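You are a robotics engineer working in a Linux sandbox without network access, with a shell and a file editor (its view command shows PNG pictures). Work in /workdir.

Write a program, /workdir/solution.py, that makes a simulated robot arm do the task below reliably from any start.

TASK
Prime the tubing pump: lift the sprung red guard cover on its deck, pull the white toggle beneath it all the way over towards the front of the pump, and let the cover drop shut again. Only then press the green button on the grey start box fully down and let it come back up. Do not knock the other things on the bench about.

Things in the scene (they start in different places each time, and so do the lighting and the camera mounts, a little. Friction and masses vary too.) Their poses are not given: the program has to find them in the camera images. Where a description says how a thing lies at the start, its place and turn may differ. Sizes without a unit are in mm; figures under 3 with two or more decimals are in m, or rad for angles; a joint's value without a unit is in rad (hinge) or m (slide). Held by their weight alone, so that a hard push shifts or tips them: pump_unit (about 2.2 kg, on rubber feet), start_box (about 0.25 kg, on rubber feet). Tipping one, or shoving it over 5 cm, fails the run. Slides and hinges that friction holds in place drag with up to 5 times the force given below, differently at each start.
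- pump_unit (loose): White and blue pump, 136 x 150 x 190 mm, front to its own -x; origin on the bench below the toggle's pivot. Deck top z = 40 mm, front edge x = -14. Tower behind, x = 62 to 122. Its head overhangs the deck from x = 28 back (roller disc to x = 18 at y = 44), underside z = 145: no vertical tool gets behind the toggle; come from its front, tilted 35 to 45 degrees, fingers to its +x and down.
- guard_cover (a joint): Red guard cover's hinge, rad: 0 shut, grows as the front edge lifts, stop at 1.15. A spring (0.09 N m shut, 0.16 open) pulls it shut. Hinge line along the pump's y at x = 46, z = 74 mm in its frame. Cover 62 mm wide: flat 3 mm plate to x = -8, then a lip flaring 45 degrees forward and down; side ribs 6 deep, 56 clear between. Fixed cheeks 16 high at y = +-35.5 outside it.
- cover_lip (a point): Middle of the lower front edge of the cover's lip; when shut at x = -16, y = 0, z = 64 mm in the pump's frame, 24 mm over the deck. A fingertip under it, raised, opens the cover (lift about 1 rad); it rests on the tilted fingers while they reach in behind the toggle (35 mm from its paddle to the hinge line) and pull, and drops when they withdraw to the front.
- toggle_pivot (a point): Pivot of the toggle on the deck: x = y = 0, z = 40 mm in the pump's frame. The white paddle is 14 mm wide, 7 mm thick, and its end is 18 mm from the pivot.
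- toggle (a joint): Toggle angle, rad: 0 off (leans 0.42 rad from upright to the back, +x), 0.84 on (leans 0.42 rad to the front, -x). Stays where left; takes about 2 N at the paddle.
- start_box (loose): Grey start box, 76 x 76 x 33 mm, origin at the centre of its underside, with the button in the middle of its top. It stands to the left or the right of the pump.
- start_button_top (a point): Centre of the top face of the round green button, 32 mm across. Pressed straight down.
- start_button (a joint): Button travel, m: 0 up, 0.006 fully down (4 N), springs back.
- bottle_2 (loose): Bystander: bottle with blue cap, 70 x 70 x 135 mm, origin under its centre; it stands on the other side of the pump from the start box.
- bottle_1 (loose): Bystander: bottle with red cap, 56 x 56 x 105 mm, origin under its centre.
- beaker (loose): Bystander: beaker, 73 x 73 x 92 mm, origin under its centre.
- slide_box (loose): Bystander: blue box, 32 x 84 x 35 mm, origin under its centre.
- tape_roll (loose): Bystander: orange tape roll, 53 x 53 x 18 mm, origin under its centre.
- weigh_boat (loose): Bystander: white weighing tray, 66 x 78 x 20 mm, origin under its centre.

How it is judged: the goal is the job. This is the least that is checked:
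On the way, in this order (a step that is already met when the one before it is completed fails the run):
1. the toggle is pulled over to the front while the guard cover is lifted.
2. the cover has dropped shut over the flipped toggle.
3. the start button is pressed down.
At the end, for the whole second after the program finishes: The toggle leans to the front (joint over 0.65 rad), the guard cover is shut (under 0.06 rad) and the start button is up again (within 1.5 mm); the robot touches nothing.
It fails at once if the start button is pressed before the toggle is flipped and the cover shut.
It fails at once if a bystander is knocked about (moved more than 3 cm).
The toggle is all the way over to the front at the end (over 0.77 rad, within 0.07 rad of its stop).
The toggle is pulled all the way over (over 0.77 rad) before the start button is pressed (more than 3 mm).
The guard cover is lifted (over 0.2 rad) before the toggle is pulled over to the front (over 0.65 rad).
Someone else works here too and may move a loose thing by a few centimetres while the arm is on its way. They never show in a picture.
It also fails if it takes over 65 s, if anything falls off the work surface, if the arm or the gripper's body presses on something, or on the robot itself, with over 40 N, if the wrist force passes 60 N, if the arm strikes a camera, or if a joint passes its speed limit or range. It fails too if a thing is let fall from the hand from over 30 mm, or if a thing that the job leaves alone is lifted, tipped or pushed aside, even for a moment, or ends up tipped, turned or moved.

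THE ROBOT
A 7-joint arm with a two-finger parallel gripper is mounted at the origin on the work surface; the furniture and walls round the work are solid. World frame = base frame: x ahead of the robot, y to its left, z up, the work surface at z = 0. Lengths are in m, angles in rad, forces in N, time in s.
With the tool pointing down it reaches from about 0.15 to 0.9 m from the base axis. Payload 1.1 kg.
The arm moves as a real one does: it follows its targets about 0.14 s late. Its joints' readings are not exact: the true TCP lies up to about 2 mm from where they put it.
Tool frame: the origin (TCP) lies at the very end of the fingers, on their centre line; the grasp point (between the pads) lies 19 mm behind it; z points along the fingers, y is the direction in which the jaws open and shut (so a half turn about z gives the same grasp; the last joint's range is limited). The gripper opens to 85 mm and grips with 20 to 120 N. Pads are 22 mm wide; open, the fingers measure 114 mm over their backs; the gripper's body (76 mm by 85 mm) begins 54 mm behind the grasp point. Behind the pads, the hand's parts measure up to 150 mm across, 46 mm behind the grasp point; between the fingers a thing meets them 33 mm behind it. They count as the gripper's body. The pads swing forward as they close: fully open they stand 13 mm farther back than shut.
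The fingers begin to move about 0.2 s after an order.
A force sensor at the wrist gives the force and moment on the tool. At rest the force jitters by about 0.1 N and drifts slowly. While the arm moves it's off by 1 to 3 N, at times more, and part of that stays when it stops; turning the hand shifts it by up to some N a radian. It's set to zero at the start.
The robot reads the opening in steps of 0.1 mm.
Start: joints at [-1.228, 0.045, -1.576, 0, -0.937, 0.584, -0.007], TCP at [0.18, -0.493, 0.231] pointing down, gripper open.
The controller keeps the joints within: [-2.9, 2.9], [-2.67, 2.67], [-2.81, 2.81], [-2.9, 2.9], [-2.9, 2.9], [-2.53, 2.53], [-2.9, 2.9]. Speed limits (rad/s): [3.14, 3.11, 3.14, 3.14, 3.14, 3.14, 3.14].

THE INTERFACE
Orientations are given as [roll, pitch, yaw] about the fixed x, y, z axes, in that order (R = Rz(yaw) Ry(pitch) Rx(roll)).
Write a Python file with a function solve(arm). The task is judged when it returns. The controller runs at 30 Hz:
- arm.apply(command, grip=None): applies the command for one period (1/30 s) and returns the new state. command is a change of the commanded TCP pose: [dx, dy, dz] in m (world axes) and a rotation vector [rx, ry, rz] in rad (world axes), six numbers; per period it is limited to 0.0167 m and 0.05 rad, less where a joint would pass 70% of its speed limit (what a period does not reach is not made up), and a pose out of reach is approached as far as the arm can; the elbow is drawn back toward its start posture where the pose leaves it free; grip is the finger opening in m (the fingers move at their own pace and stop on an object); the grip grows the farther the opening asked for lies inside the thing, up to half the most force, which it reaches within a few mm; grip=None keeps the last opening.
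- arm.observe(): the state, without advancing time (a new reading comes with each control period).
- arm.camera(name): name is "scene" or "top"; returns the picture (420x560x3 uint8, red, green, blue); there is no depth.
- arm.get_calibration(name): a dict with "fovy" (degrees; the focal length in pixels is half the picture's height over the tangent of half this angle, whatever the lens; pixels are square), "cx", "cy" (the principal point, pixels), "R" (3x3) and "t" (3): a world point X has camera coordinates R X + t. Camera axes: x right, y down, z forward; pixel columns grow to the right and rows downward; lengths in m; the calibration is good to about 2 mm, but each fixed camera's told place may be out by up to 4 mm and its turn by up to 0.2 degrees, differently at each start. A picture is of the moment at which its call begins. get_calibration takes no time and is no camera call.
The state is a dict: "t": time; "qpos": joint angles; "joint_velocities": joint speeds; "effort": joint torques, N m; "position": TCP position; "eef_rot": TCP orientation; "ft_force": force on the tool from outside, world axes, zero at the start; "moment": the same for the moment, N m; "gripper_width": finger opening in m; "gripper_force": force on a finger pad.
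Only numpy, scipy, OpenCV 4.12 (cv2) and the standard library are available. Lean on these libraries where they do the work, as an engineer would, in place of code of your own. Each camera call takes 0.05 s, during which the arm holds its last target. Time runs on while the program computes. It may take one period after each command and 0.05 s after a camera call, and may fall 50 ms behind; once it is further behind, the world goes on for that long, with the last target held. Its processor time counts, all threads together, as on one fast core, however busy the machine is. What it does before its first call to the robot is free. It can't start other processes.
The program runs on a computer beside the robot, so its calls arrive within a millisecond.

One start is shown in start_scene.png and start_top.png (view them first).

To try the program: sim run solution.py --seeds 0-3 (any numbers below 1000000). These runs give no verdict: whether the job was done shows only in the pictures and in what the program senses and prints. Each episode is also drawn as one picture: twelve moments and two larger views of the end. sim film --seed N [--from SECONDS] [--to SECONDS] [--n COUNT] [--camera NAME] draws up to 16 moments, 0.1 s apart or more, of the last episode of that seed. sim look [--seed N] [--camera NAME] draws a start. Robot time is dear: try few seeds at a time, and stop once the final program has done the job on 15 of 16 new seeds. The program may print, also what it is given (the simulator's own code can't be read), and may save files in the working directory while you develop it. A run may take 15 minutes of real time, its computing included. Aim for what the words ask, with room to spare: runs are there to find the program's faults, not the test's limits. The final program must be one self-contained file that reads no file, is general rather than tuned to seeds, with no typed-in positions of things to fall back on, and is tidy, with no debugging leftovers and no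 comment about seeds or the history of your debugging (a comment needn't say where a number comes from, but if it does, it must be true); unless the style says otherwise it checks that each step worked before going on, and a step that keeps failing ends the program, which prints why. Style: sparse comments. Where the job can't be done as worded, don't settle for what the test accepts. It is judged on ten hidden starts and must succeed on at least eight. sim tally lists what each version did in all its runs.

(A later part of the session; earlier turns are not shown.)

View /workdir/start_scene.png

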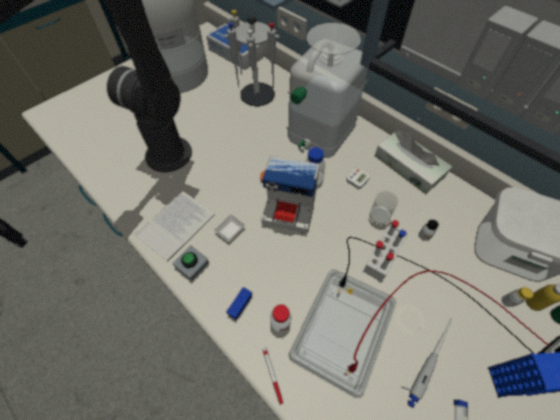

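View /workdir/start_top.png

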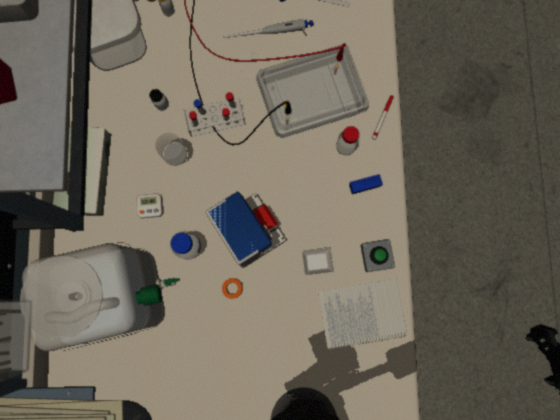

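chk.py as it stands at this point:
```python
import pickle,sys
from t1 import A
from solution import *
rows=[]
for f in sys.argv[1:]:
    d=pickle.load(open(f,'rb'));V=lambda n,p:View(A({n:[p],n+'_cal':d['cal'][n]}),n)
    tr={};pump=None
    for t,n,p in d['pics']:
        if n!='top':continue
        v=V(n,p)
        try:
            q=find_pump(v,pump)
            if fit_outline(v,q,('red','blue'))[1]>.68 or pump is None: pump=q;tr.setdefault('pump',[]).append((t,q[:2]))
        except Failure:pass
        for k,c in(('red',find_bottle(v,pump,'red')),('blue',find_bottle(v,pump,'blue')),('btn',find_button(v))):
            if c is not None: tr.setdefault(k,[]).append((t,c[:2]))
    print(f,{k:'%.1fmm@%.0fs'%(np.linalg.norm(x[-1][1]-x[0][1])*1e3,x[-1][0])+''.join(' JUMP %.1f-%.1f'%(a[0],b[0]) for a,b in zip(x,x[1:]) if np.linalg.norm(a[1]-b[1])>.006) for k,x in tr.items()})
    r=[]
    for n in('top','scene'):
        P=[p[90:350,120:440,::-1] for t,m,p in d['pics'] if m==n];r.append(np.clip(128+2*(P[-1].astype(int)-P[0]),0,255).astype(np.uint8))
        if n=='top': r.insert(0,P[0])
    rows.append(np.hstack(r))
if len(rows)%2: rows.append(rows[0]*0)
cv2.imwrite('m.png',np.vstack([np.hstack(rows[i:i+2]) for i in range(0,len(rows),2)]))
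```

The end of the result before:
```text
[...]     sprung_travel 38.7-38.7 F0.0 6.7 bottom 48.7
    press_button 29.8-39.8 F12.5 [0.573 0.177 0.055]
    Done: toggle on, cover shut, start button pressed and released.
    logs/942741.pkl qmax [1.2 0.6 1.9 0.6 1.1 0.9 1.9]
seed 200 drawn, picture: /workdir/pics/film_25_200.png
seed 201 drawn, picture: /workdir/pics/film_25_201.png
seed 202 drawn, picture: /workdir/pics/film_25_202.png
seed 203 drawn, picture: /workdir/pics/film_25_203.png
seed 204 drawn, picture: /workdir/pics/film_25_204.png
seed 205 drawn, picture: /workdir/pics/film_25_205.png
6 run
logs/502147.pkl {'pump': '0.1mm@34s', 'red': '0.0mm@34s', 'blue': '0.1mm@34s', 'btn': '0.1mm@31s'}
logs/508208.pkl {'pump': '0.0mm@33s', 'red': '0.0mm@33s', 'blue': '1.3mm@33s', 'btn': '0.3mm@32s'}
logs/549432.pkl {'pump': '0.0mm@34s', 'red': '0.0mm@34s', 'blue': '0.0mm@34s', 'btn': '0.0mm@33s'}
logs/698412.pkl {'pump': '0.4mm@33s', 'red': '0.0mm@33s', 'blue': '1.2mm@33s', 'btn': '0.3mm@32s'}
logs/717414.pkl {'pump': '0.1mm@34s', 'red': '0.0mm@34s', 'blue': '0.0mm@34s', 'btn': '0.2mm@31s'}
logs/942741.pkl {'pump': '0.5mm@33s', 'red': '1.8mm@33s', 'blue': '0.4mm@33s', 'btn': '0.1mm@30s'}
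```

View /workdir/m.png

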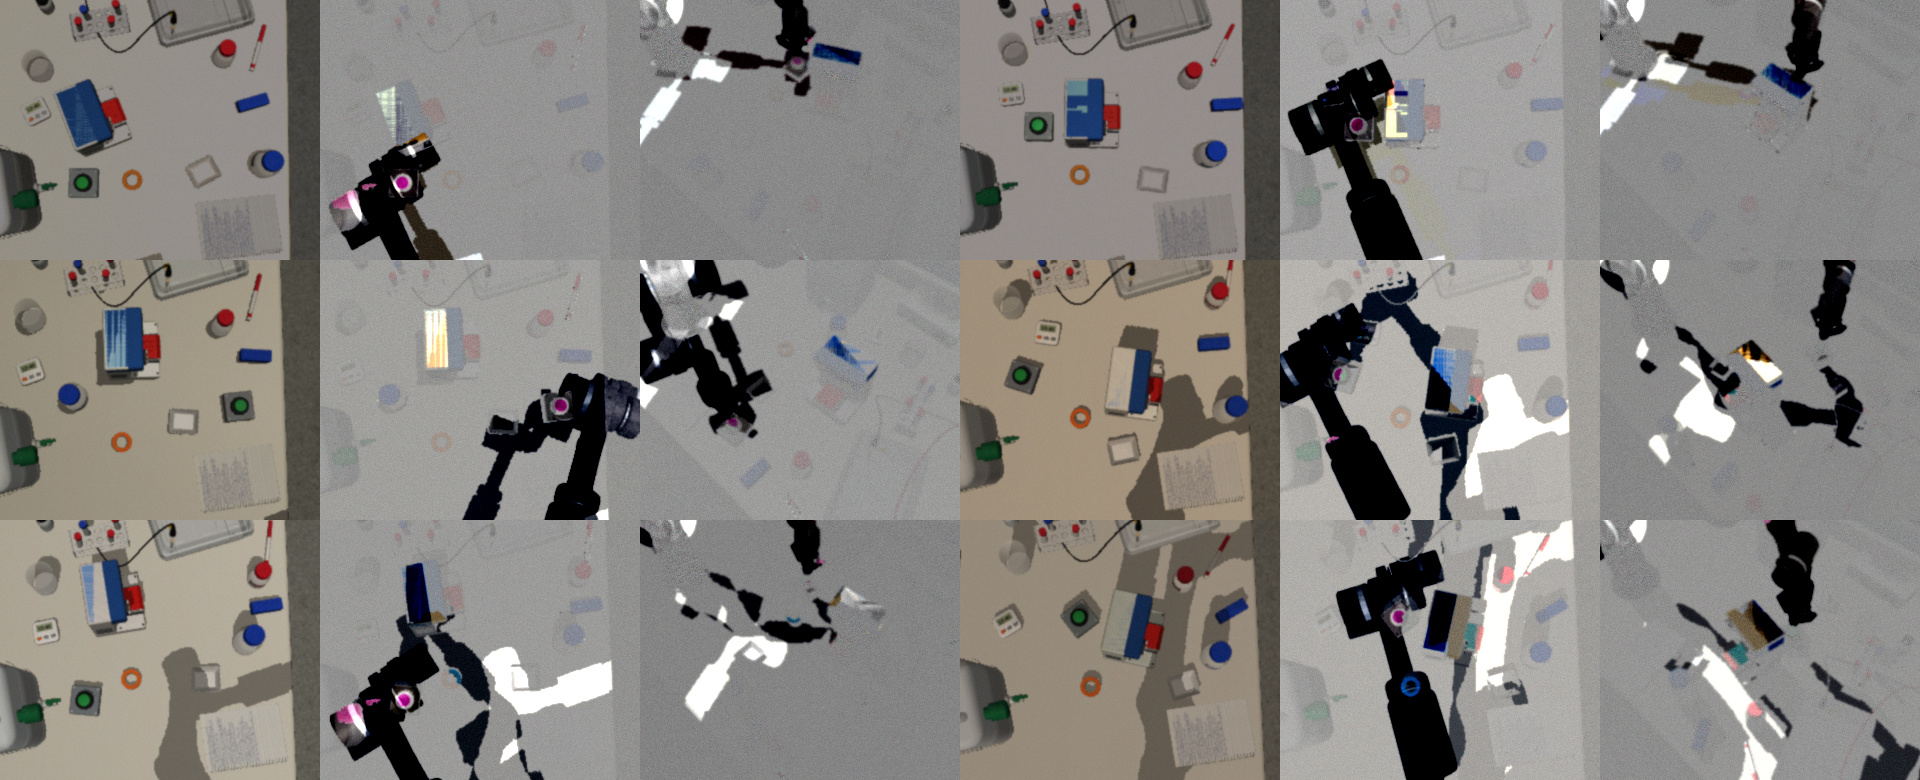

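```bash
cd /workdir; cat > inj1.py <<'E'
_i=Bench.__init__
def _init(s,a):
    _i(s,a);s.pump=s.pump+[.02,.03,.1]
Bench.__init__=_init
_s=sight_button
def sight_button(h,b):
    _s(h,b)
    if 'x' not in G: G['x']=1;b.button=b.button+[.022,.015,0]
E
cat > inj2.py <<'E'
_f=flip_toggle
def flip_toggle(h,b): _f(h,b);_f(h,b)
def press_button(h,b): pass
E
cat solution.py dbg.py inj1.py > x1.py; cat solution.py dbg.py inj2.py > x2.py; sim run x1.py --seeds 9 | grep -v -e leave_ -e release_; sim run x2.py --seeds 2| grep -v -e leave_ -e release_;  sim run x.py --seeds 115-116 | grep -v -e leave_ -e release_
```

```text
seed 9: ran (42.82 s, 0.85 s of it while the program computed)
  peaks (forces smoothed over 0.04 s; joint_speed as a share of its limit): {'wrist_N': 12.38, 'joint_speed': 0.36}
  printed:
    choose_stances 0.3-0.3 F0.0 (array([0.645, 0.073, 1.824]), array([-3.9,  0.6,  0. ]), [([145.0, 0.0], 0.0, 90), ([145.0, 0.0], 0.0, 132)], {'red': [-251.0, -33.0], 'blue': [-209.0, 250.0], 'g': [187.0, 54.0]})
    choose_stances 4.3-4.3 F0.0 (array([0.625, 0.044, 1.722]), array([-3.9,  0.6,  0. ]), [([145.0, 0.0], 0.0, 85), ([145.0, 0.0], 0.0, 122)], {'red': [-220.0, -82.0], 'blue': [-207.0, 203.0], 'g': [208.0, 49.0]})
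    feel_cover 6.7-13.6 F7.2 [-0.9 -0.   0. ]
    lift_cover 13.8-18.8 F8.0 
    pull_toggle 18.8-25.9 F12.3 insertF 9.7 contact err -0.6 travel 10.8
    sprung_travel 40.4-40.4 F0.0 6.3 bottom 48.7
    sprung_travel 40.4-40.4 F0.0 6.7 bottom 48.7
    press_button 31.6-41.5 F12.5 [0.546 0.241 0.055]
    Done: toggle on, cover shut, start button pressed and released.
    logs/888240.pkl qmax [1.2 0.6 1.6 0.6 1.  0.9 2. ]
seed 9 drawn, picture: /workdir/pics/film_26_9.png
1 run
seed 2: ran (56.53 s, 1.23 s of it while the program computed)
  peaks (forces smoothed over 0.04 s; joint_speed as a share of its limit): {'wrist_N': 17.25, 'joint_speed': 0.3}
  printed:
    choose_stances 0.3-0.3 F0.0 (array([ 0.49 , -0.063,  0.922]), array([-1.6,  1.4,  0. ]), [([145.0, 0.0], 0.0, 48), ([145.0, 0.0], 0.0, 79)], {'red': [64.0, -235.0], 'blue': [286.0, 209.0], 'g': [-114.0, -106.0]})
    feel_cover 4.6-11.2 F10.0 [-2.  -0.   0.2]
    lift_cover 11.4-16.4 F7.8 
    pull_toggle 16.4-23.3 F17.4 insertF 9.5 contact err -0.7 travel 10.7
    choose_stances 28.5-28.5 F0.0 (array([ 0.49 , -0.063,  0.922]), array([-1.6,  1.4,  0. ]), [([145.0, 0.0], 0.0, 49), ([145.0, 0.0], 0.0, 79)], {'red': [64.0, -235.0], 'blue': [285.0, 209.0], 'g': [-114.0, -106.0]})
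    feel_cover 30.8-37.3 F10.4 [-2.   0.   0.2]
    lift_cover 37.6-42.5 F7.4 
    pull_toggle 42.5-49.3 F12.2 insertF 11.6 contact err -10.7 travel 0.7
    Done: toggle on, cover shut, start button pressed and released.
    logs/938415.pkl qmax [1.2 0.2 2.1 0.7 1.  0.6 1.4]
seed 2 drawn, picture: /workdir/pics/film_27_2.png
1 run
seed 115: ran (42.65 s, 0.68 s of it while the program computed)
  peaks (forces smoothed over 0.04 s; joint_speed as a share of its limit): {'wrist_N': 13.4, 'joint_speed': 0.21}
  printed:
    choose_stances 0.3-0.3 F0.0 (array([0.605, 0.168, 2.459]), array([ 1.5, -0.9,  0. ]), [([145.0, 0.0], 0.0, 174), ([145.0, 0.0], 0.0, 165)], {'red': [-242.0, 208.0], 'blue': [218.0, -15.0], 'g': [-174.0, 386.0]})
    feel_cover 5.7-13.0 F6.5 [ 2.3  0.  -0. ]
    lift_cover 13.2-18.2 F7.0 
    pull_toggle 18.2-25.5 F13.2 insertF 9.5 contact err -0.5 travel 10.8
    sprung_travel 40.2-40.2 F0.0 6.2 bottom 48.8
    sprung_travel 40.2-40.2 F0.0 6.3 bottom 48.7
    press_button 31.1-41.4 F13.1 [ 0.497 -0.241  0.055]
    Done: toggle on, cover shut, start button pressed and released.
    logs/836569.pkl qmax [1.2 0.8 1.7 0.4 1.1 1.1 1.1]
seed 116: ran (41.77 s, 0.7 s of it while the program computed)
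  peaks (forces smoothed over 0.04 s; joint_speed as a share of its limit): {'wrist_N': 12.8, 'joint_speed': 0.42}
  printed:
    choose_stances 0.3-0.3 F0.0 (array([0.573, 0.138, 1.937]), array([-0.1, -1. ,  0. ]), [([145.0, 0.0], 0.0, 180), ([145.0, 0.0], 0.0, 182)], {'red': [-359.0, -32.0], 'blue': [-293.0, 256.0], 'g': [205.0, -87.0]})
    feel_cover 5.5-12.4 F6.3 [ 0.6 -0.   0.1]
    lift_cover 12.7-17.6 F7.8 
    pull_toggle 17.6-24.9 F13.0 insertF 10.0 contact err -1.0 travel 10.4
    sprung_travel 39.4-39.4 F0.0 6.4 bottom 48.7
    sprung_travel 39.4-39.4 F0.0 6.6 bottom 48.6
    press_button 30.6-40.5 F10.1 [0.583 0.357 0.055]
    Done: toggle on, cover shut, start button pressed and released.
    logs/439944.pkl qmax [1.2 0.6 1.6 0.5 1.1 0.8 2.1]
seed 115 drawn, picture: /workdir/pics/film_29_115.png
seed 116 drawn, picture: /workdir/pics/film_29_116.png
2 run
```

```bash
cd /workdir; cat > inj1.py <<'E'
_s=sight_button
def sight_button(h,b):
    b.__dict__.pop('look_at_button',None);_s(h,b)
    if 'x' not in G: G['x']=1;b.button=b.button+[.0,.033,0];b.look_at_button=lambda:False
E
cat solution.py dbg.py inj1.py > x1.py; sim run x1.py --seeds 9 | grep -v -e leave_ -e release_;  sim run x.py --seeds 206-213 > o.txt; grep -v -e peaks -e leave_ -e release_ -e drawn o.txt; python3 chk.py $(grep -o 'logs/[0-9]*.pkl' o.txt)
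```

View /workdir/m.png

```text
seed 9: ran (48.19 s, 0.72 s of it while the program computed)
  peaks (forces smoothed over 0.04 s; joint_speed as a share of its limit): {'wrist_N': 12.86, 'joint_speed': 0.35}
  printed:
    choose_stances 0.3-0.3 F0.0 (array([0.625, 0.043, 1.724]), array([-3.9,  0.6,  0. ]), [([145.0, 0.0], 0.0, 85), ([145.0, 0.0], 0.0, 122)], {'red': [-220.0, -82.0], 'blue': [-207.0, 204.0], 'g': [207.0, 48.0]})
    feel_cover 5.3-12.2 F6.7 [-0.8  0.   0. ]
    lift_cover 12.4-17.4 F7.7 
    pull_toggle 17.4-24.5 F12.7 insertF 9.7 contact err -0.6 travel 10.8
    press_button 30.1-38.2 F2.4 [0.546 0.274 0.055]
    g: the fingers missed the button
    sprung_travel 45.8-45.8 F0.0 6.3 bottom 48.7
    sprung_travel 45.8-45.8 F0.0 6.7 bottom 48.7
    press_button 38.2-46.9 F12.5 [0.546 0.241 0.055]
    Done: toggle on, cover shut, start button pressed and released.
    logs/888240.pkl qmax [1.2 0.6 1.6 0.6 1.  0.8 2. ]
seed 9 drawn, picture: /workdir/pics/film_30_9.png
1 run
seed 206: ran (41.88 s, 0.75 s of it while the program computed)
  printed:
    choose_stances 0.3-0.3 F0.0 (array([0.635, 0.095, 1.954]), array([0.4, 1.5, 0. ]), [([145.0, 0.0], 0.0, 76), ([145.0, 0.0], 0.0, 118)], {'red': [-235.0, 27.0], 'blue': [265.0, 80.0], 'g': [-231.0, 205.0]})
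    feel_cover 5.5-12.6 F6.4 [ 1.3  0.  -0. ]
    lift_cover 12.9-17.9 F7.2 
    pull_toggle 17.9-25.1 F12.4 insertF 11.3 contact err 0.0 travel 11.3
    sprung_travel 39.5-39.5 F0.0 6.3 bottom 48.8
    sprung_travel 39.5-39.5 F0.0 6.3 bottom 48.7
    press_button 30.8-40.6 F13.8 [ 0.531 -0.194  0.055]
    Done: toggle on, cover shut, start button pressed and released.
    logs/575345.pkl qmax [1.2 0.7 1.7 0.5 1.  0.9 1.2]
seed 207: ran (41.13 s, 0.76 s of it while the program computed)
  printed:
    choose_stances 0.3-0.3 F0.0 (array([0.543, 0.041, 1.656]), array([2. , 0.3, 0. ]), [([145.0, 0.0], 0.0, 105), ([145.0, 0.0], 0.0, 144)], {'red': [-257.0, -148.0], 'blue': [-273.0, 83.0], 'g': [228.0, 2.0]})
    feel_cover 5.1-12.3 F7.1 [2.5 0.  0.2]
    lift_cover 12.6-17.5 F7.4 
    pull_toggle 17.5-24.5 F13.5 insertF 10.9 contact err -0.7 travel 10.7
    sprung_travel 38.7-38.7 F0.0 6.3 bottom 48.8
    sprung_travel 38.7-38.7 F0.0 6.8 bottom 48.7
    press_button 30.2-39.8 F12.8 [0.522 0.268 0.055]
    Done: toggle on, cover shut, start button pressed and released.
    logs/898845.pkl qmax [1.2 0.5 1.7 0.6 1.1 0.7 2. ]
seed 208: ran (41.64 s, 0.84 s of it while the program computed)
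  printed:
    choose_stances 0.4-0.4 F0.0 (array([0.524, 0.15 , 1.77 ]), array([-0.1,  1.2,  0. ]), [([145.0, 0.0], 0.0, 138), ([145.0, 0.0], 0.0, 134)], {'red': [-300.0, -68.0], 'blue': [186.0, -22.0], 'g': [-279.0, 95.0]})
    feel_cover 5.5-12.4 F7.3 [0.4 0.  0.2]
    lift_cover 12.7-17.6 F6.9 
    pull_toggle 17.6-24.8 F14.9 insertF 11.1 contact err -0.9 travel 10.5
    sprung_travel 39.2-39.2 F0.0 6.2 bottom 48.9
    sprung_travel 39.2-39.2 F0.0 6.5 bottom 48.8
    press_button 30.5-40.3 F13.5 [ 0.488 -0.144  0.055]
    Done: toggle on, cover shut, start button pressed and released.
    logs/731410.pkl qmax [1.2 0.4 1.8 0.6 1.1 0.7 1.3]
seed 209: ran (41.1 s, 0.8 s of it while the program computed)
  printed:
    choose_stances 0.3-0.3 F0.0 (array([0.522, 0.003, 1.497]), array([-0.6,  1.8,  0. ]), [([145.0, 0.0], 0.0, 52), ([145.0, 0.0], 0.0, 84)], {'red': [-119.0, -149.0], 'blue': [268.0, 70.0], 'g': [-163.0, -45.0]})
    feel_cover 4.9-12.2 F7.9 [ 3.  -0.   0.2]
    lift_cover 12.5-17.4 F6.4 
    pull_toggle 17.4-24.5 F14.7 insertF 10.8 contact err -0.6 travel 10.9
    sprung_travel 38.7-38.7 F0.0 6.3 bottom 48.8
    sprung_travel 38.7-38.7 F0.0 6.3 bottom 48.7
    press_button 30.1-39.8 F12.9 [ 0.557 -0.165  0.055]
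    Done: toggle on, cover shut, start button pressed and released.
    logs/913155.pkl qmax [1.2 0.4 1.8 0.6 1.1 0.7 1.3]
seed 210: ran (41.13 s, 0.86 s of it while the program computed)
  printed:
    choose_stances 0.4-0.4 F0.0 (array([ 0.479, -0.009,  1.429]), array([-1.2,  4.4,  0. ]), [([145.0, 0.0], 0.0, 37), ([145.0, 0.0], 0.0, 71)], {'red': [-91.0, -234.0], 'blue': [302.0, 78.0], 'g': [-125.0, -65.0]})
    feel_cover 4.9-12.2 F8.7 [3.6 0.  0.2]
    lift_cover 12.5-17.4 F6.3 
    pull_toggle 17.4-24.5 F14.9 insertF 10.3 contact err -0.2 travel 11.2
    sprung_travel 38.7-38.7 F0.0 6.3 bottom 48.8
    sprung_travel 38.7-38.7 F0.0 6.5 bottom 48.7
    press_button 30.2-39.8 F14.1 [ 0.529 -0.145  0.055]
    Done: toggle on, cover shut, start button pressed and released.
    logs/586056.pkl qmax [1.2 0.3 1.9 0.6 1.1 0.7 1.3]
seed 211: ran (42.34 s, 0.78 s of it while the program computed)
  printed:
    choose_stances 0.4-0.4 F0.0 (array([0.619, 0.009, 2.083]), array([ 0.3, -0.4,  0. ]), [([145.0, 0.0], 0.0, 45), ([145.0, 0.0], 0.0, 87)], {'red': [-199.0, -10.0], 'blue': [-123.0, 241.0], 'g': [263.0, 90.0]})
    feel_cover 5.2-12.5 F5.7 [2.7 0.  0.1]
    lift_cover 12.8-17.7 F7.8 
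    pull_toggle 17.7-25.3 F13.4 insertF 11.1 contact err -0.9 travel 10.4
    sprung_travel 39.9-39.9 F0.0 6.4 bottom 48.9
    sprung_travel 39.9-39.9 F0.0 6.7 bottom 48.8
    press_button 30.9-41.0 F15.0 [0.417 0.19  0.055]
    Done: toggle on, cover shut, start button pressed and released.
    logs/683942.pkl qmax [1.2 0.8 2.  0.4 1.  1.1 2. ]
seed 212: ran (41.3 s, 0.77 s of it while the program computed)
  printed:
    choose_stances 0.4-0.4 F0.0 (array([0.503, 0.057, 2.074]), array([-1.6,  0.1,  0. ]), [([145.0, 0.0], 0.0, 74), ([145.0, 0.0], 0.0, 114)], {'red': [-285.0, -71.0], 'blue': [248.0, -67.0], 'g': [-167.0, 98.0]})
    feel_cover 5.1-12.2 F7.4 [ 1.4 -0.   0.2]
    lift_cover 12.4-17.4 F7.6 
    pull_toggle 17.4-24.6 F13.5 insertF 11.8 contact err -0.5 travel 10.9
    sprung_travel 38.9-38.9 F0.0 6.2 bottom 48.9
    sprung_travel 38.9-38.9 F0.0 6.5 bottom 48.8
    press_button 30.2-40.0 F13.4 [ 0.499 -0.138  0.055]
    Done: toggle on, cover shut, start button pressed and released.
    logs/925729.pkl qmax [1.2 0.5 1.8 0.4 1.1 0.9 1.3]
seed 213: ran (41.8 s, 0.8 s of it while the program computed)
  printed:
    choose_stances 0.3-0.3 F0.0 (array([0.601, 0.029, 1.631]), array([ 1.6, -2.5,  0. ]), [([145.0, 0.0], 0.0, 86), ([145.0, 0.0], 0.0, 125)], {'red': [-198.0, -121.0], 'blue': [-220.0, 196.0], 'g': [326.0, 67.0]})
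    feel_cover 5.2-12.5 F7.8 [ 2.7 -0.   0. ]
    lift_cover 12.8-17.7 F7.4 
    pull_toggle 17.7-24.8 F13.2 insertF 11.8 contact err -0.5 travel 10.9
    sprung_travel 39.4-39.4 F0.0 6.4 bottom 48.7
    sprung_travel 39.4-39.4 F0.0 6.6 bottom 48.7
    press_button 30.5-40.5 F11.9 [0.514 0.349 0.055]
    Done: toggle on, cover shut, start button pressed and released.
    logs/926180.pkl qmax [1.2 0.6 1.6 0.6 1.  0.8 2.2]
8 run
logs/575345.pkl {'pump': '0.0mm@34s', 'red': '1.3mm@34s', 'blue': '0.7mm@34s', 'btn': '0.8mm@33s'}
logs/898845.pkl {'pump': '0.0mm@33s', 'red': '1.2mm@33s', 'blue': '0.4mm@33s', 'btn': '0.9mm@32s'}
logs/731410.pkl {'pump': '0.1mm@34s', 'red': '0.0mm@34s', 'blue': '0.5mm@34s', 'btn': '0.0mm@0s'}
logs/913155.pkl {'pump': '0.0mm@33s', 'red': '0.0mm@33s', 'blue': '0.3mm@33s', 'btn': '0.0mm@0s'}
logs/586056.pkl {'pump': '0.1mm@33s', 'red': '0.9mm@33s', 'blue': '0.0mm@33s', 'btn': '0.0mm@0s'}
logs/683942.pkl {'pump': '0.1mm@34s', 'red': '0.0mm@34s', 'blue': '0.0mm@34s', 'btn': '0.2mm@31s'}
logs/925729.pkl {'pump': '0.5mm@30s', 'red': '0.0mm@33s', 'blue': '0.0mm@33s', 'btn': '0.4mm@30s'}
logs/926180.pkl {'pump': '0.1mm@34s', 'red': '0.0mm@34s JUMP 17.7-30.1 JUMP 30.7-32.7', 'blue': '0.6mm@34s', 'btn': '0.9mm@33s'}
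```

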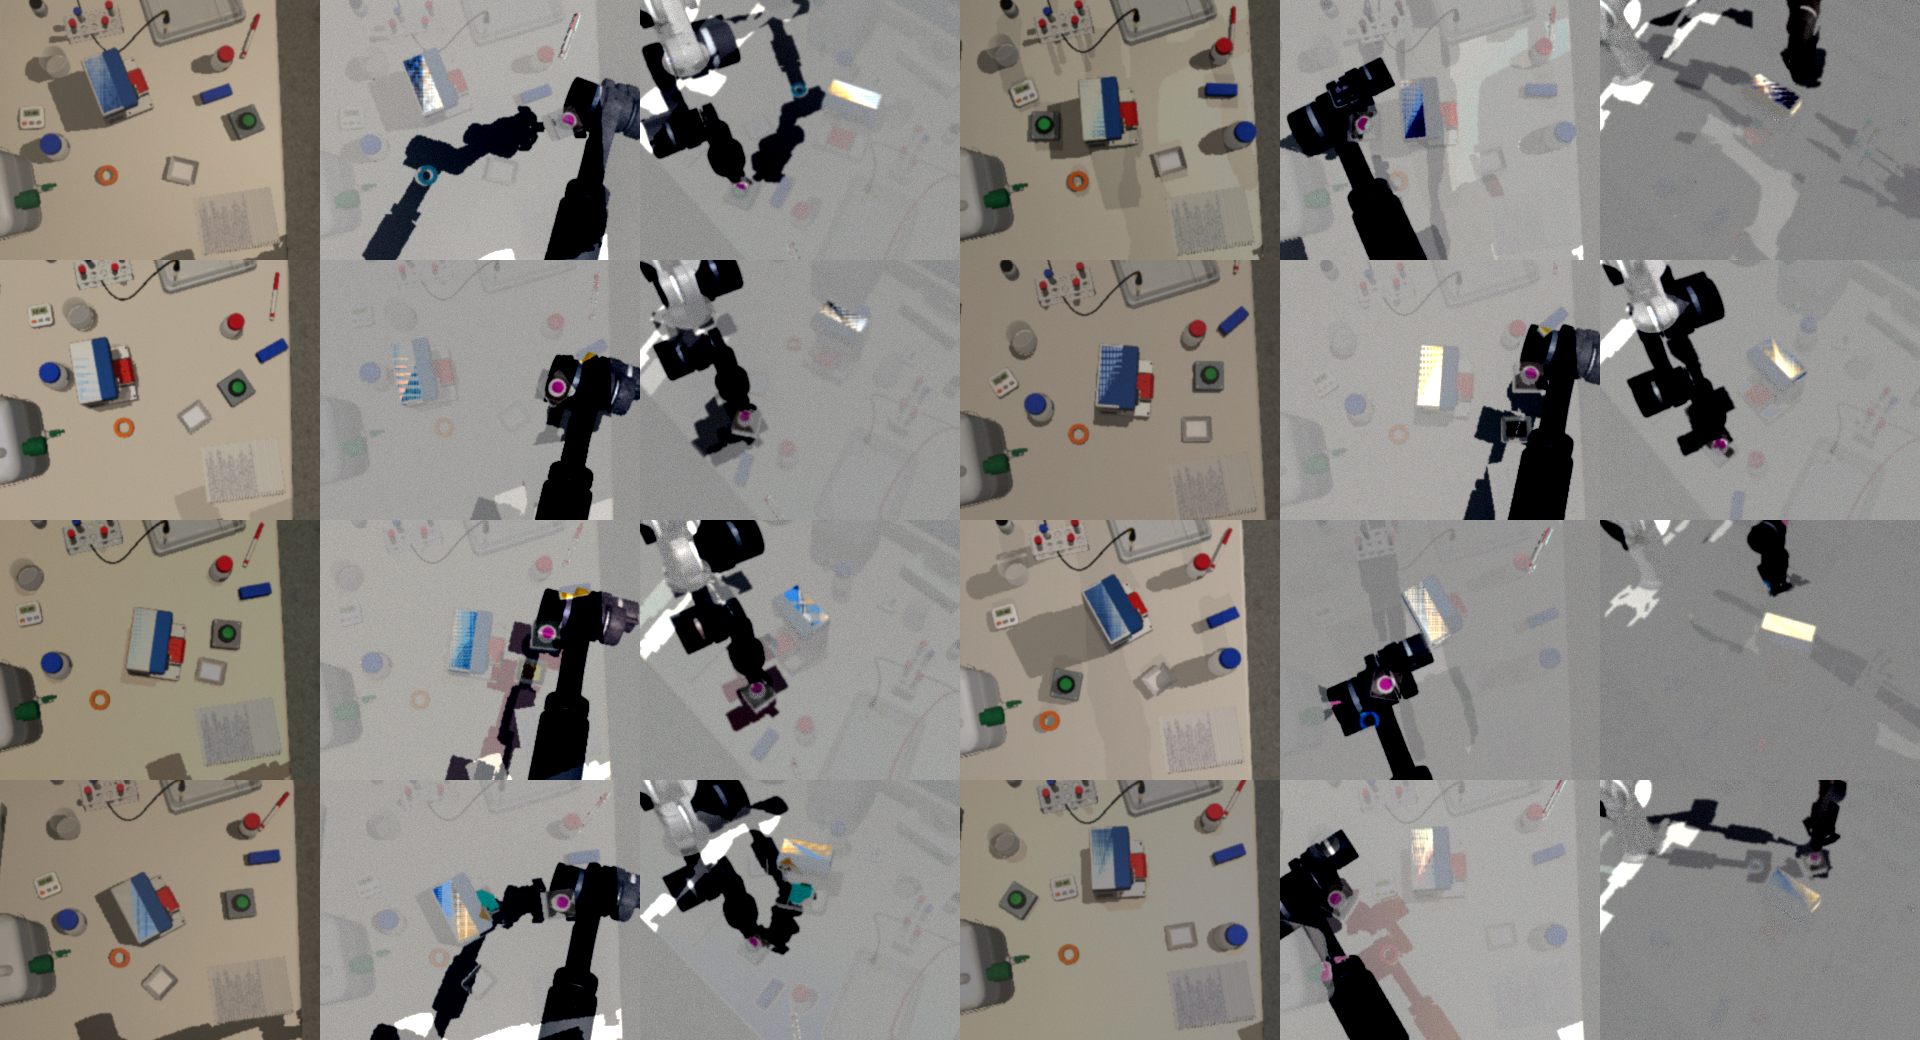

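```bash
cd /workdir; python3 -c "
import pickle,cv2,numpy as np
d=pickle.load(open('logs/926180.pkl','rb'));P=[p for p in d['pics'] if p[1]=='top'];print([round(p[0],1) for p in P])
cv2.imwrite('m.png',np.hstack([cv2.resize(p[2][100:165,345:405,::-1],None,fx=3,fy=3) for p in P]))"; sim run solution.py --seeds 214-215; python3 -c "
import cv2,glob,numpy as np
cv2.imwrite('m2.png',np.hstack([cv2.imread(glob.glob('pics/film_*_%d.png'%s)[0]) for s in(214,215)]))"; sim tally; grep -n '#' solution.py
```

View /workdir/m.png

View /workdir/m2.png

```text
[0.1, 3.6, 5.0, 12.6, 17.7, 30.1, 30.4, 30.7, 32.7, 33.8]
seed 214: ran (41.67 s, 0.77 s of it while the program computed)
  peaks (forces smoothed over 0.04 s; joint_speed as a share of its limit): {'wrist_N': 12.52, 'joint_speed': 0.19}
  printed:
    Done: toggle on, cover shut, start button pressed and released.
seed 215: ran (41.75 s, 0.78 s of it while the program computed)
  peaks (forces smoothed over 0.04 s; joint_speed as a share of its limit): {'wrist_N': 12.68, 'joint_speed': 0.36}
  printed:
    Done: toggle on, cover shut, start button pressed and released.
seed 214 drawn, picture: /workdir/pics/film_40_214.png
seed 215 drawn, picture: /workdir/pics/film_40_215.png
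2 run
version 1, cap.py: 12 runs, on seeds 0-11; peak wrist force 0 N, highest fall 0 mm, largest shift of a thing to be left alone 3 mm
version 2, x.py: 1 runs, on seeds 0; peak wrist force 10 N, highest fall 0 mm, largest shift of a thing to be left alone 3 mm
version 3, x.py: 1 runs, on seeds 9; peak wrist force 13 N, highest fall 0 mm, largest shift of a thing to be left alone 0 mm
version 4, x.py: 2 runs, on seeds 2-3; peak wrist force 17 N, highest fall 0 mm, largest shift of a thing to be left alone 3 mm
version 5, x.py: 3 runs, on seeds 135-136,138; peak wrist force 14 N, highest fall 0 mm, largest shift of a thing to be left alone 3 mm
version 6, x.py: 16 runs, on seeds 115-116,200-213; peak wrist force 15 N, highest fall 0 mm, largest shift of a thing to be left alone 3 mm
version 7, x1.py: 1 runs, on seeds 9; peak wrist force 12 N, highest fall 0 mm, largest shift of a thing to be left alone 0 mm
version 8, x2.py: 1 runs, on seeds 2; peak wrist force 17 N, highest fall 0 mm, largest shift of a thing to be left alone 3 mm
version 9, x1.py: 1 runs, on seeds 9; peak wrist force 13 N, highest fall 0 mm, largest shift of a thing to be left alone 0 mm
version 10, solution.py as it stands: 2 runs, on seeds 214-215; peak wrist force 13 N, highest fall 0 mm, largest shift of a thing to be left alone 0 mm
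22:BOTTLES = {"red": (0.022, 0.028, 0.105), "blue": (0.026, 0.035, 0.135)}  # cap radius, radius, height
28:PADDLE_OFF = np.array([10.5, 0, 55.0])  # the paddle's rear top edge, which the fingers bear on
56:# Seeing
78:        # The bench fills the middle of the picture and serves as the white reference.
242:# Planning
342:# Moving
424:# The job
489:    # The cover pushes the fingers towards the paddle with 2 to 4 N, so the force changes sign on contact.
491:    # A paddle met well forward of its off position was left there by an earlier attempt.
```

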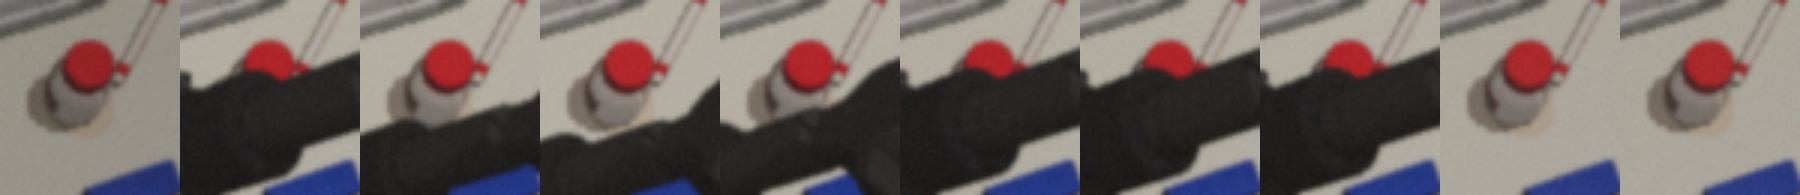

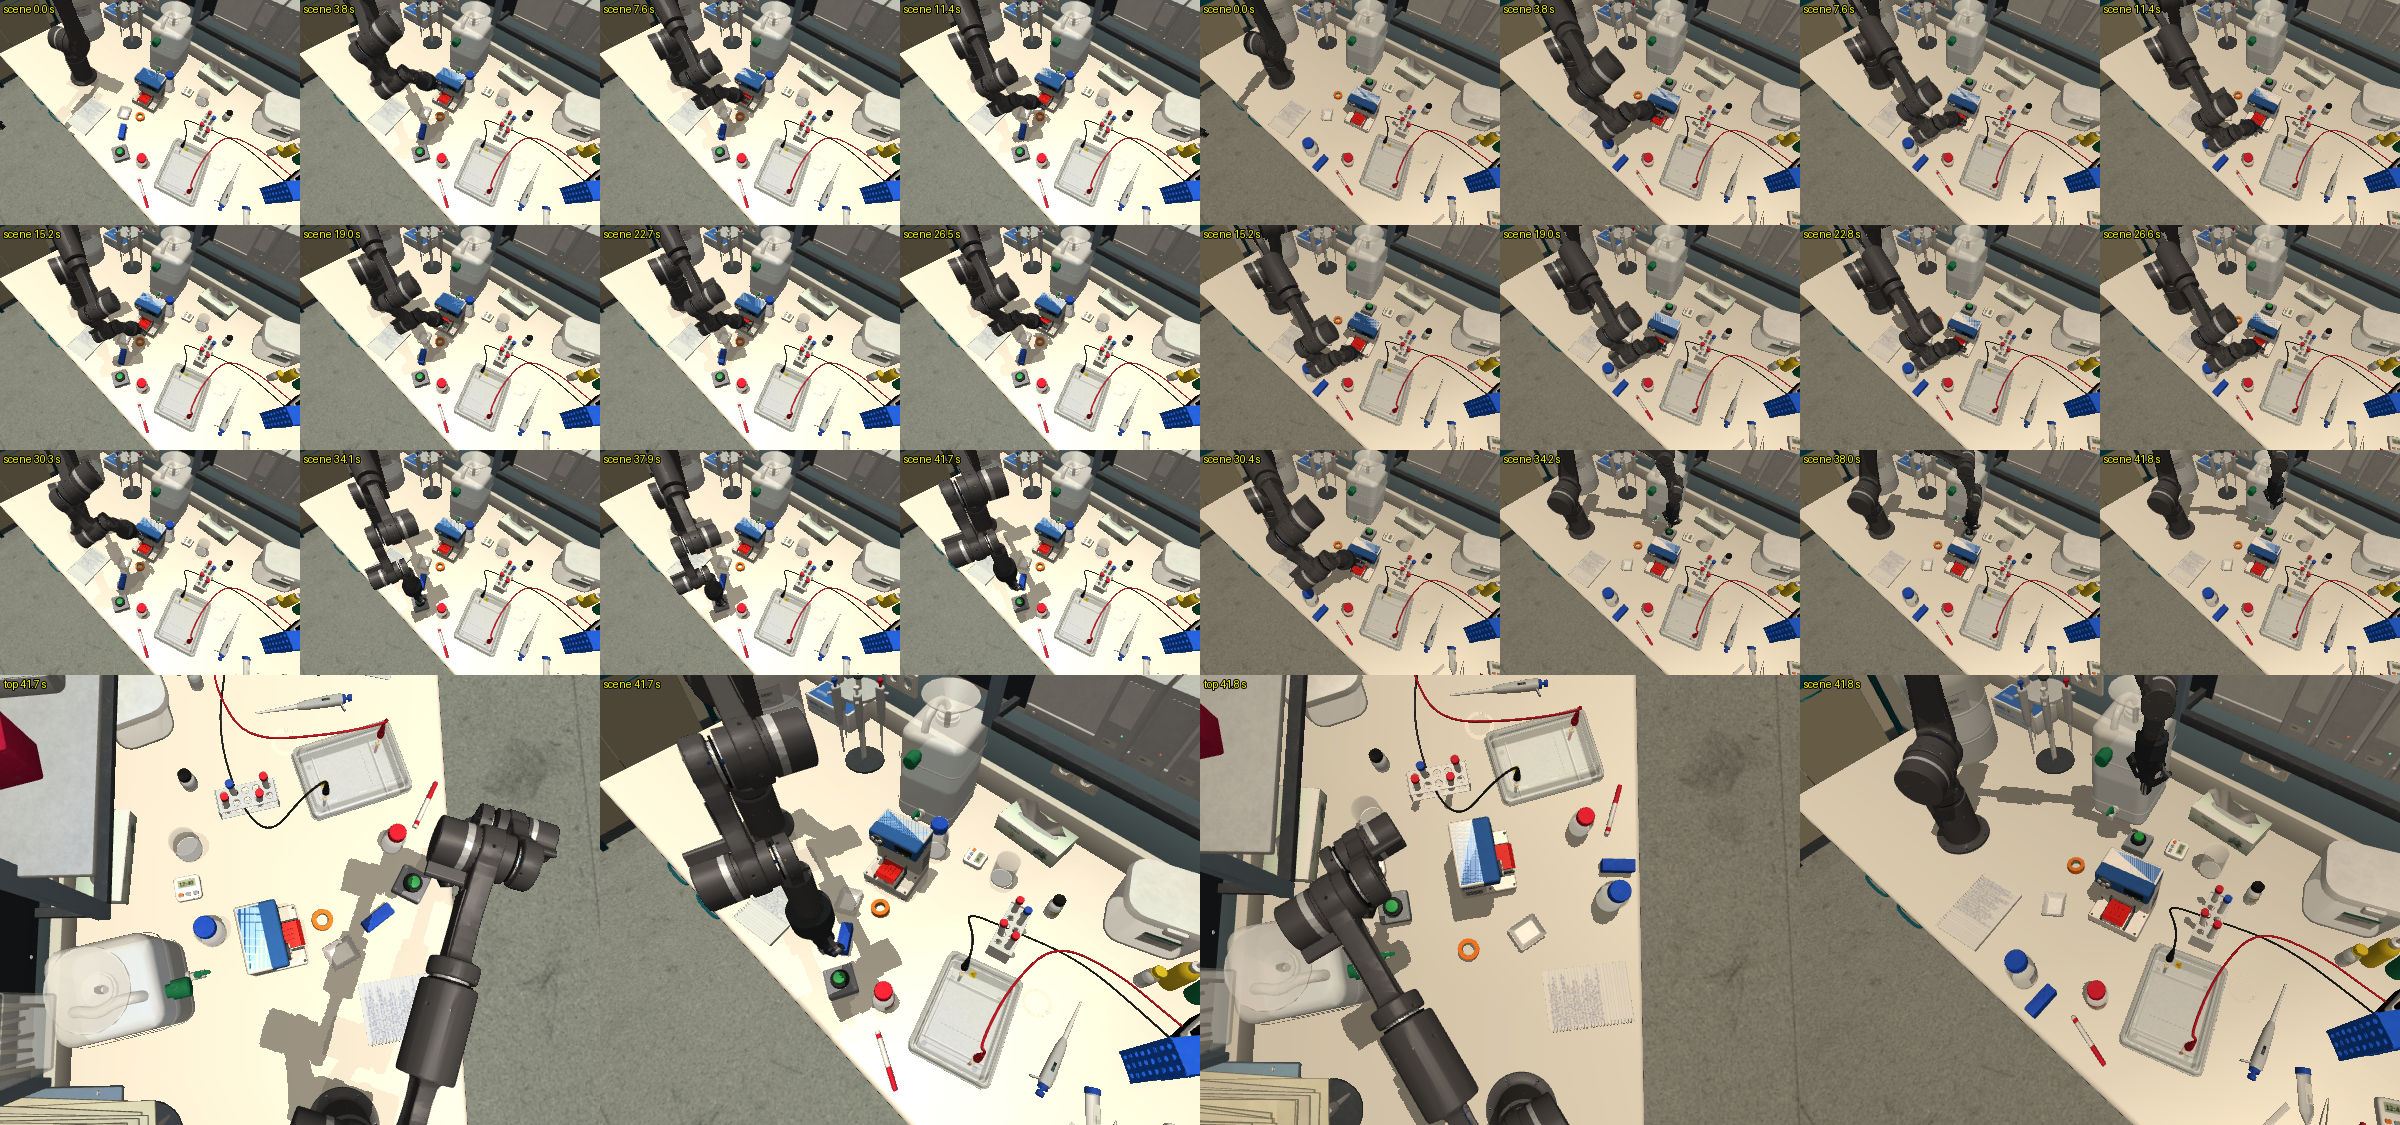

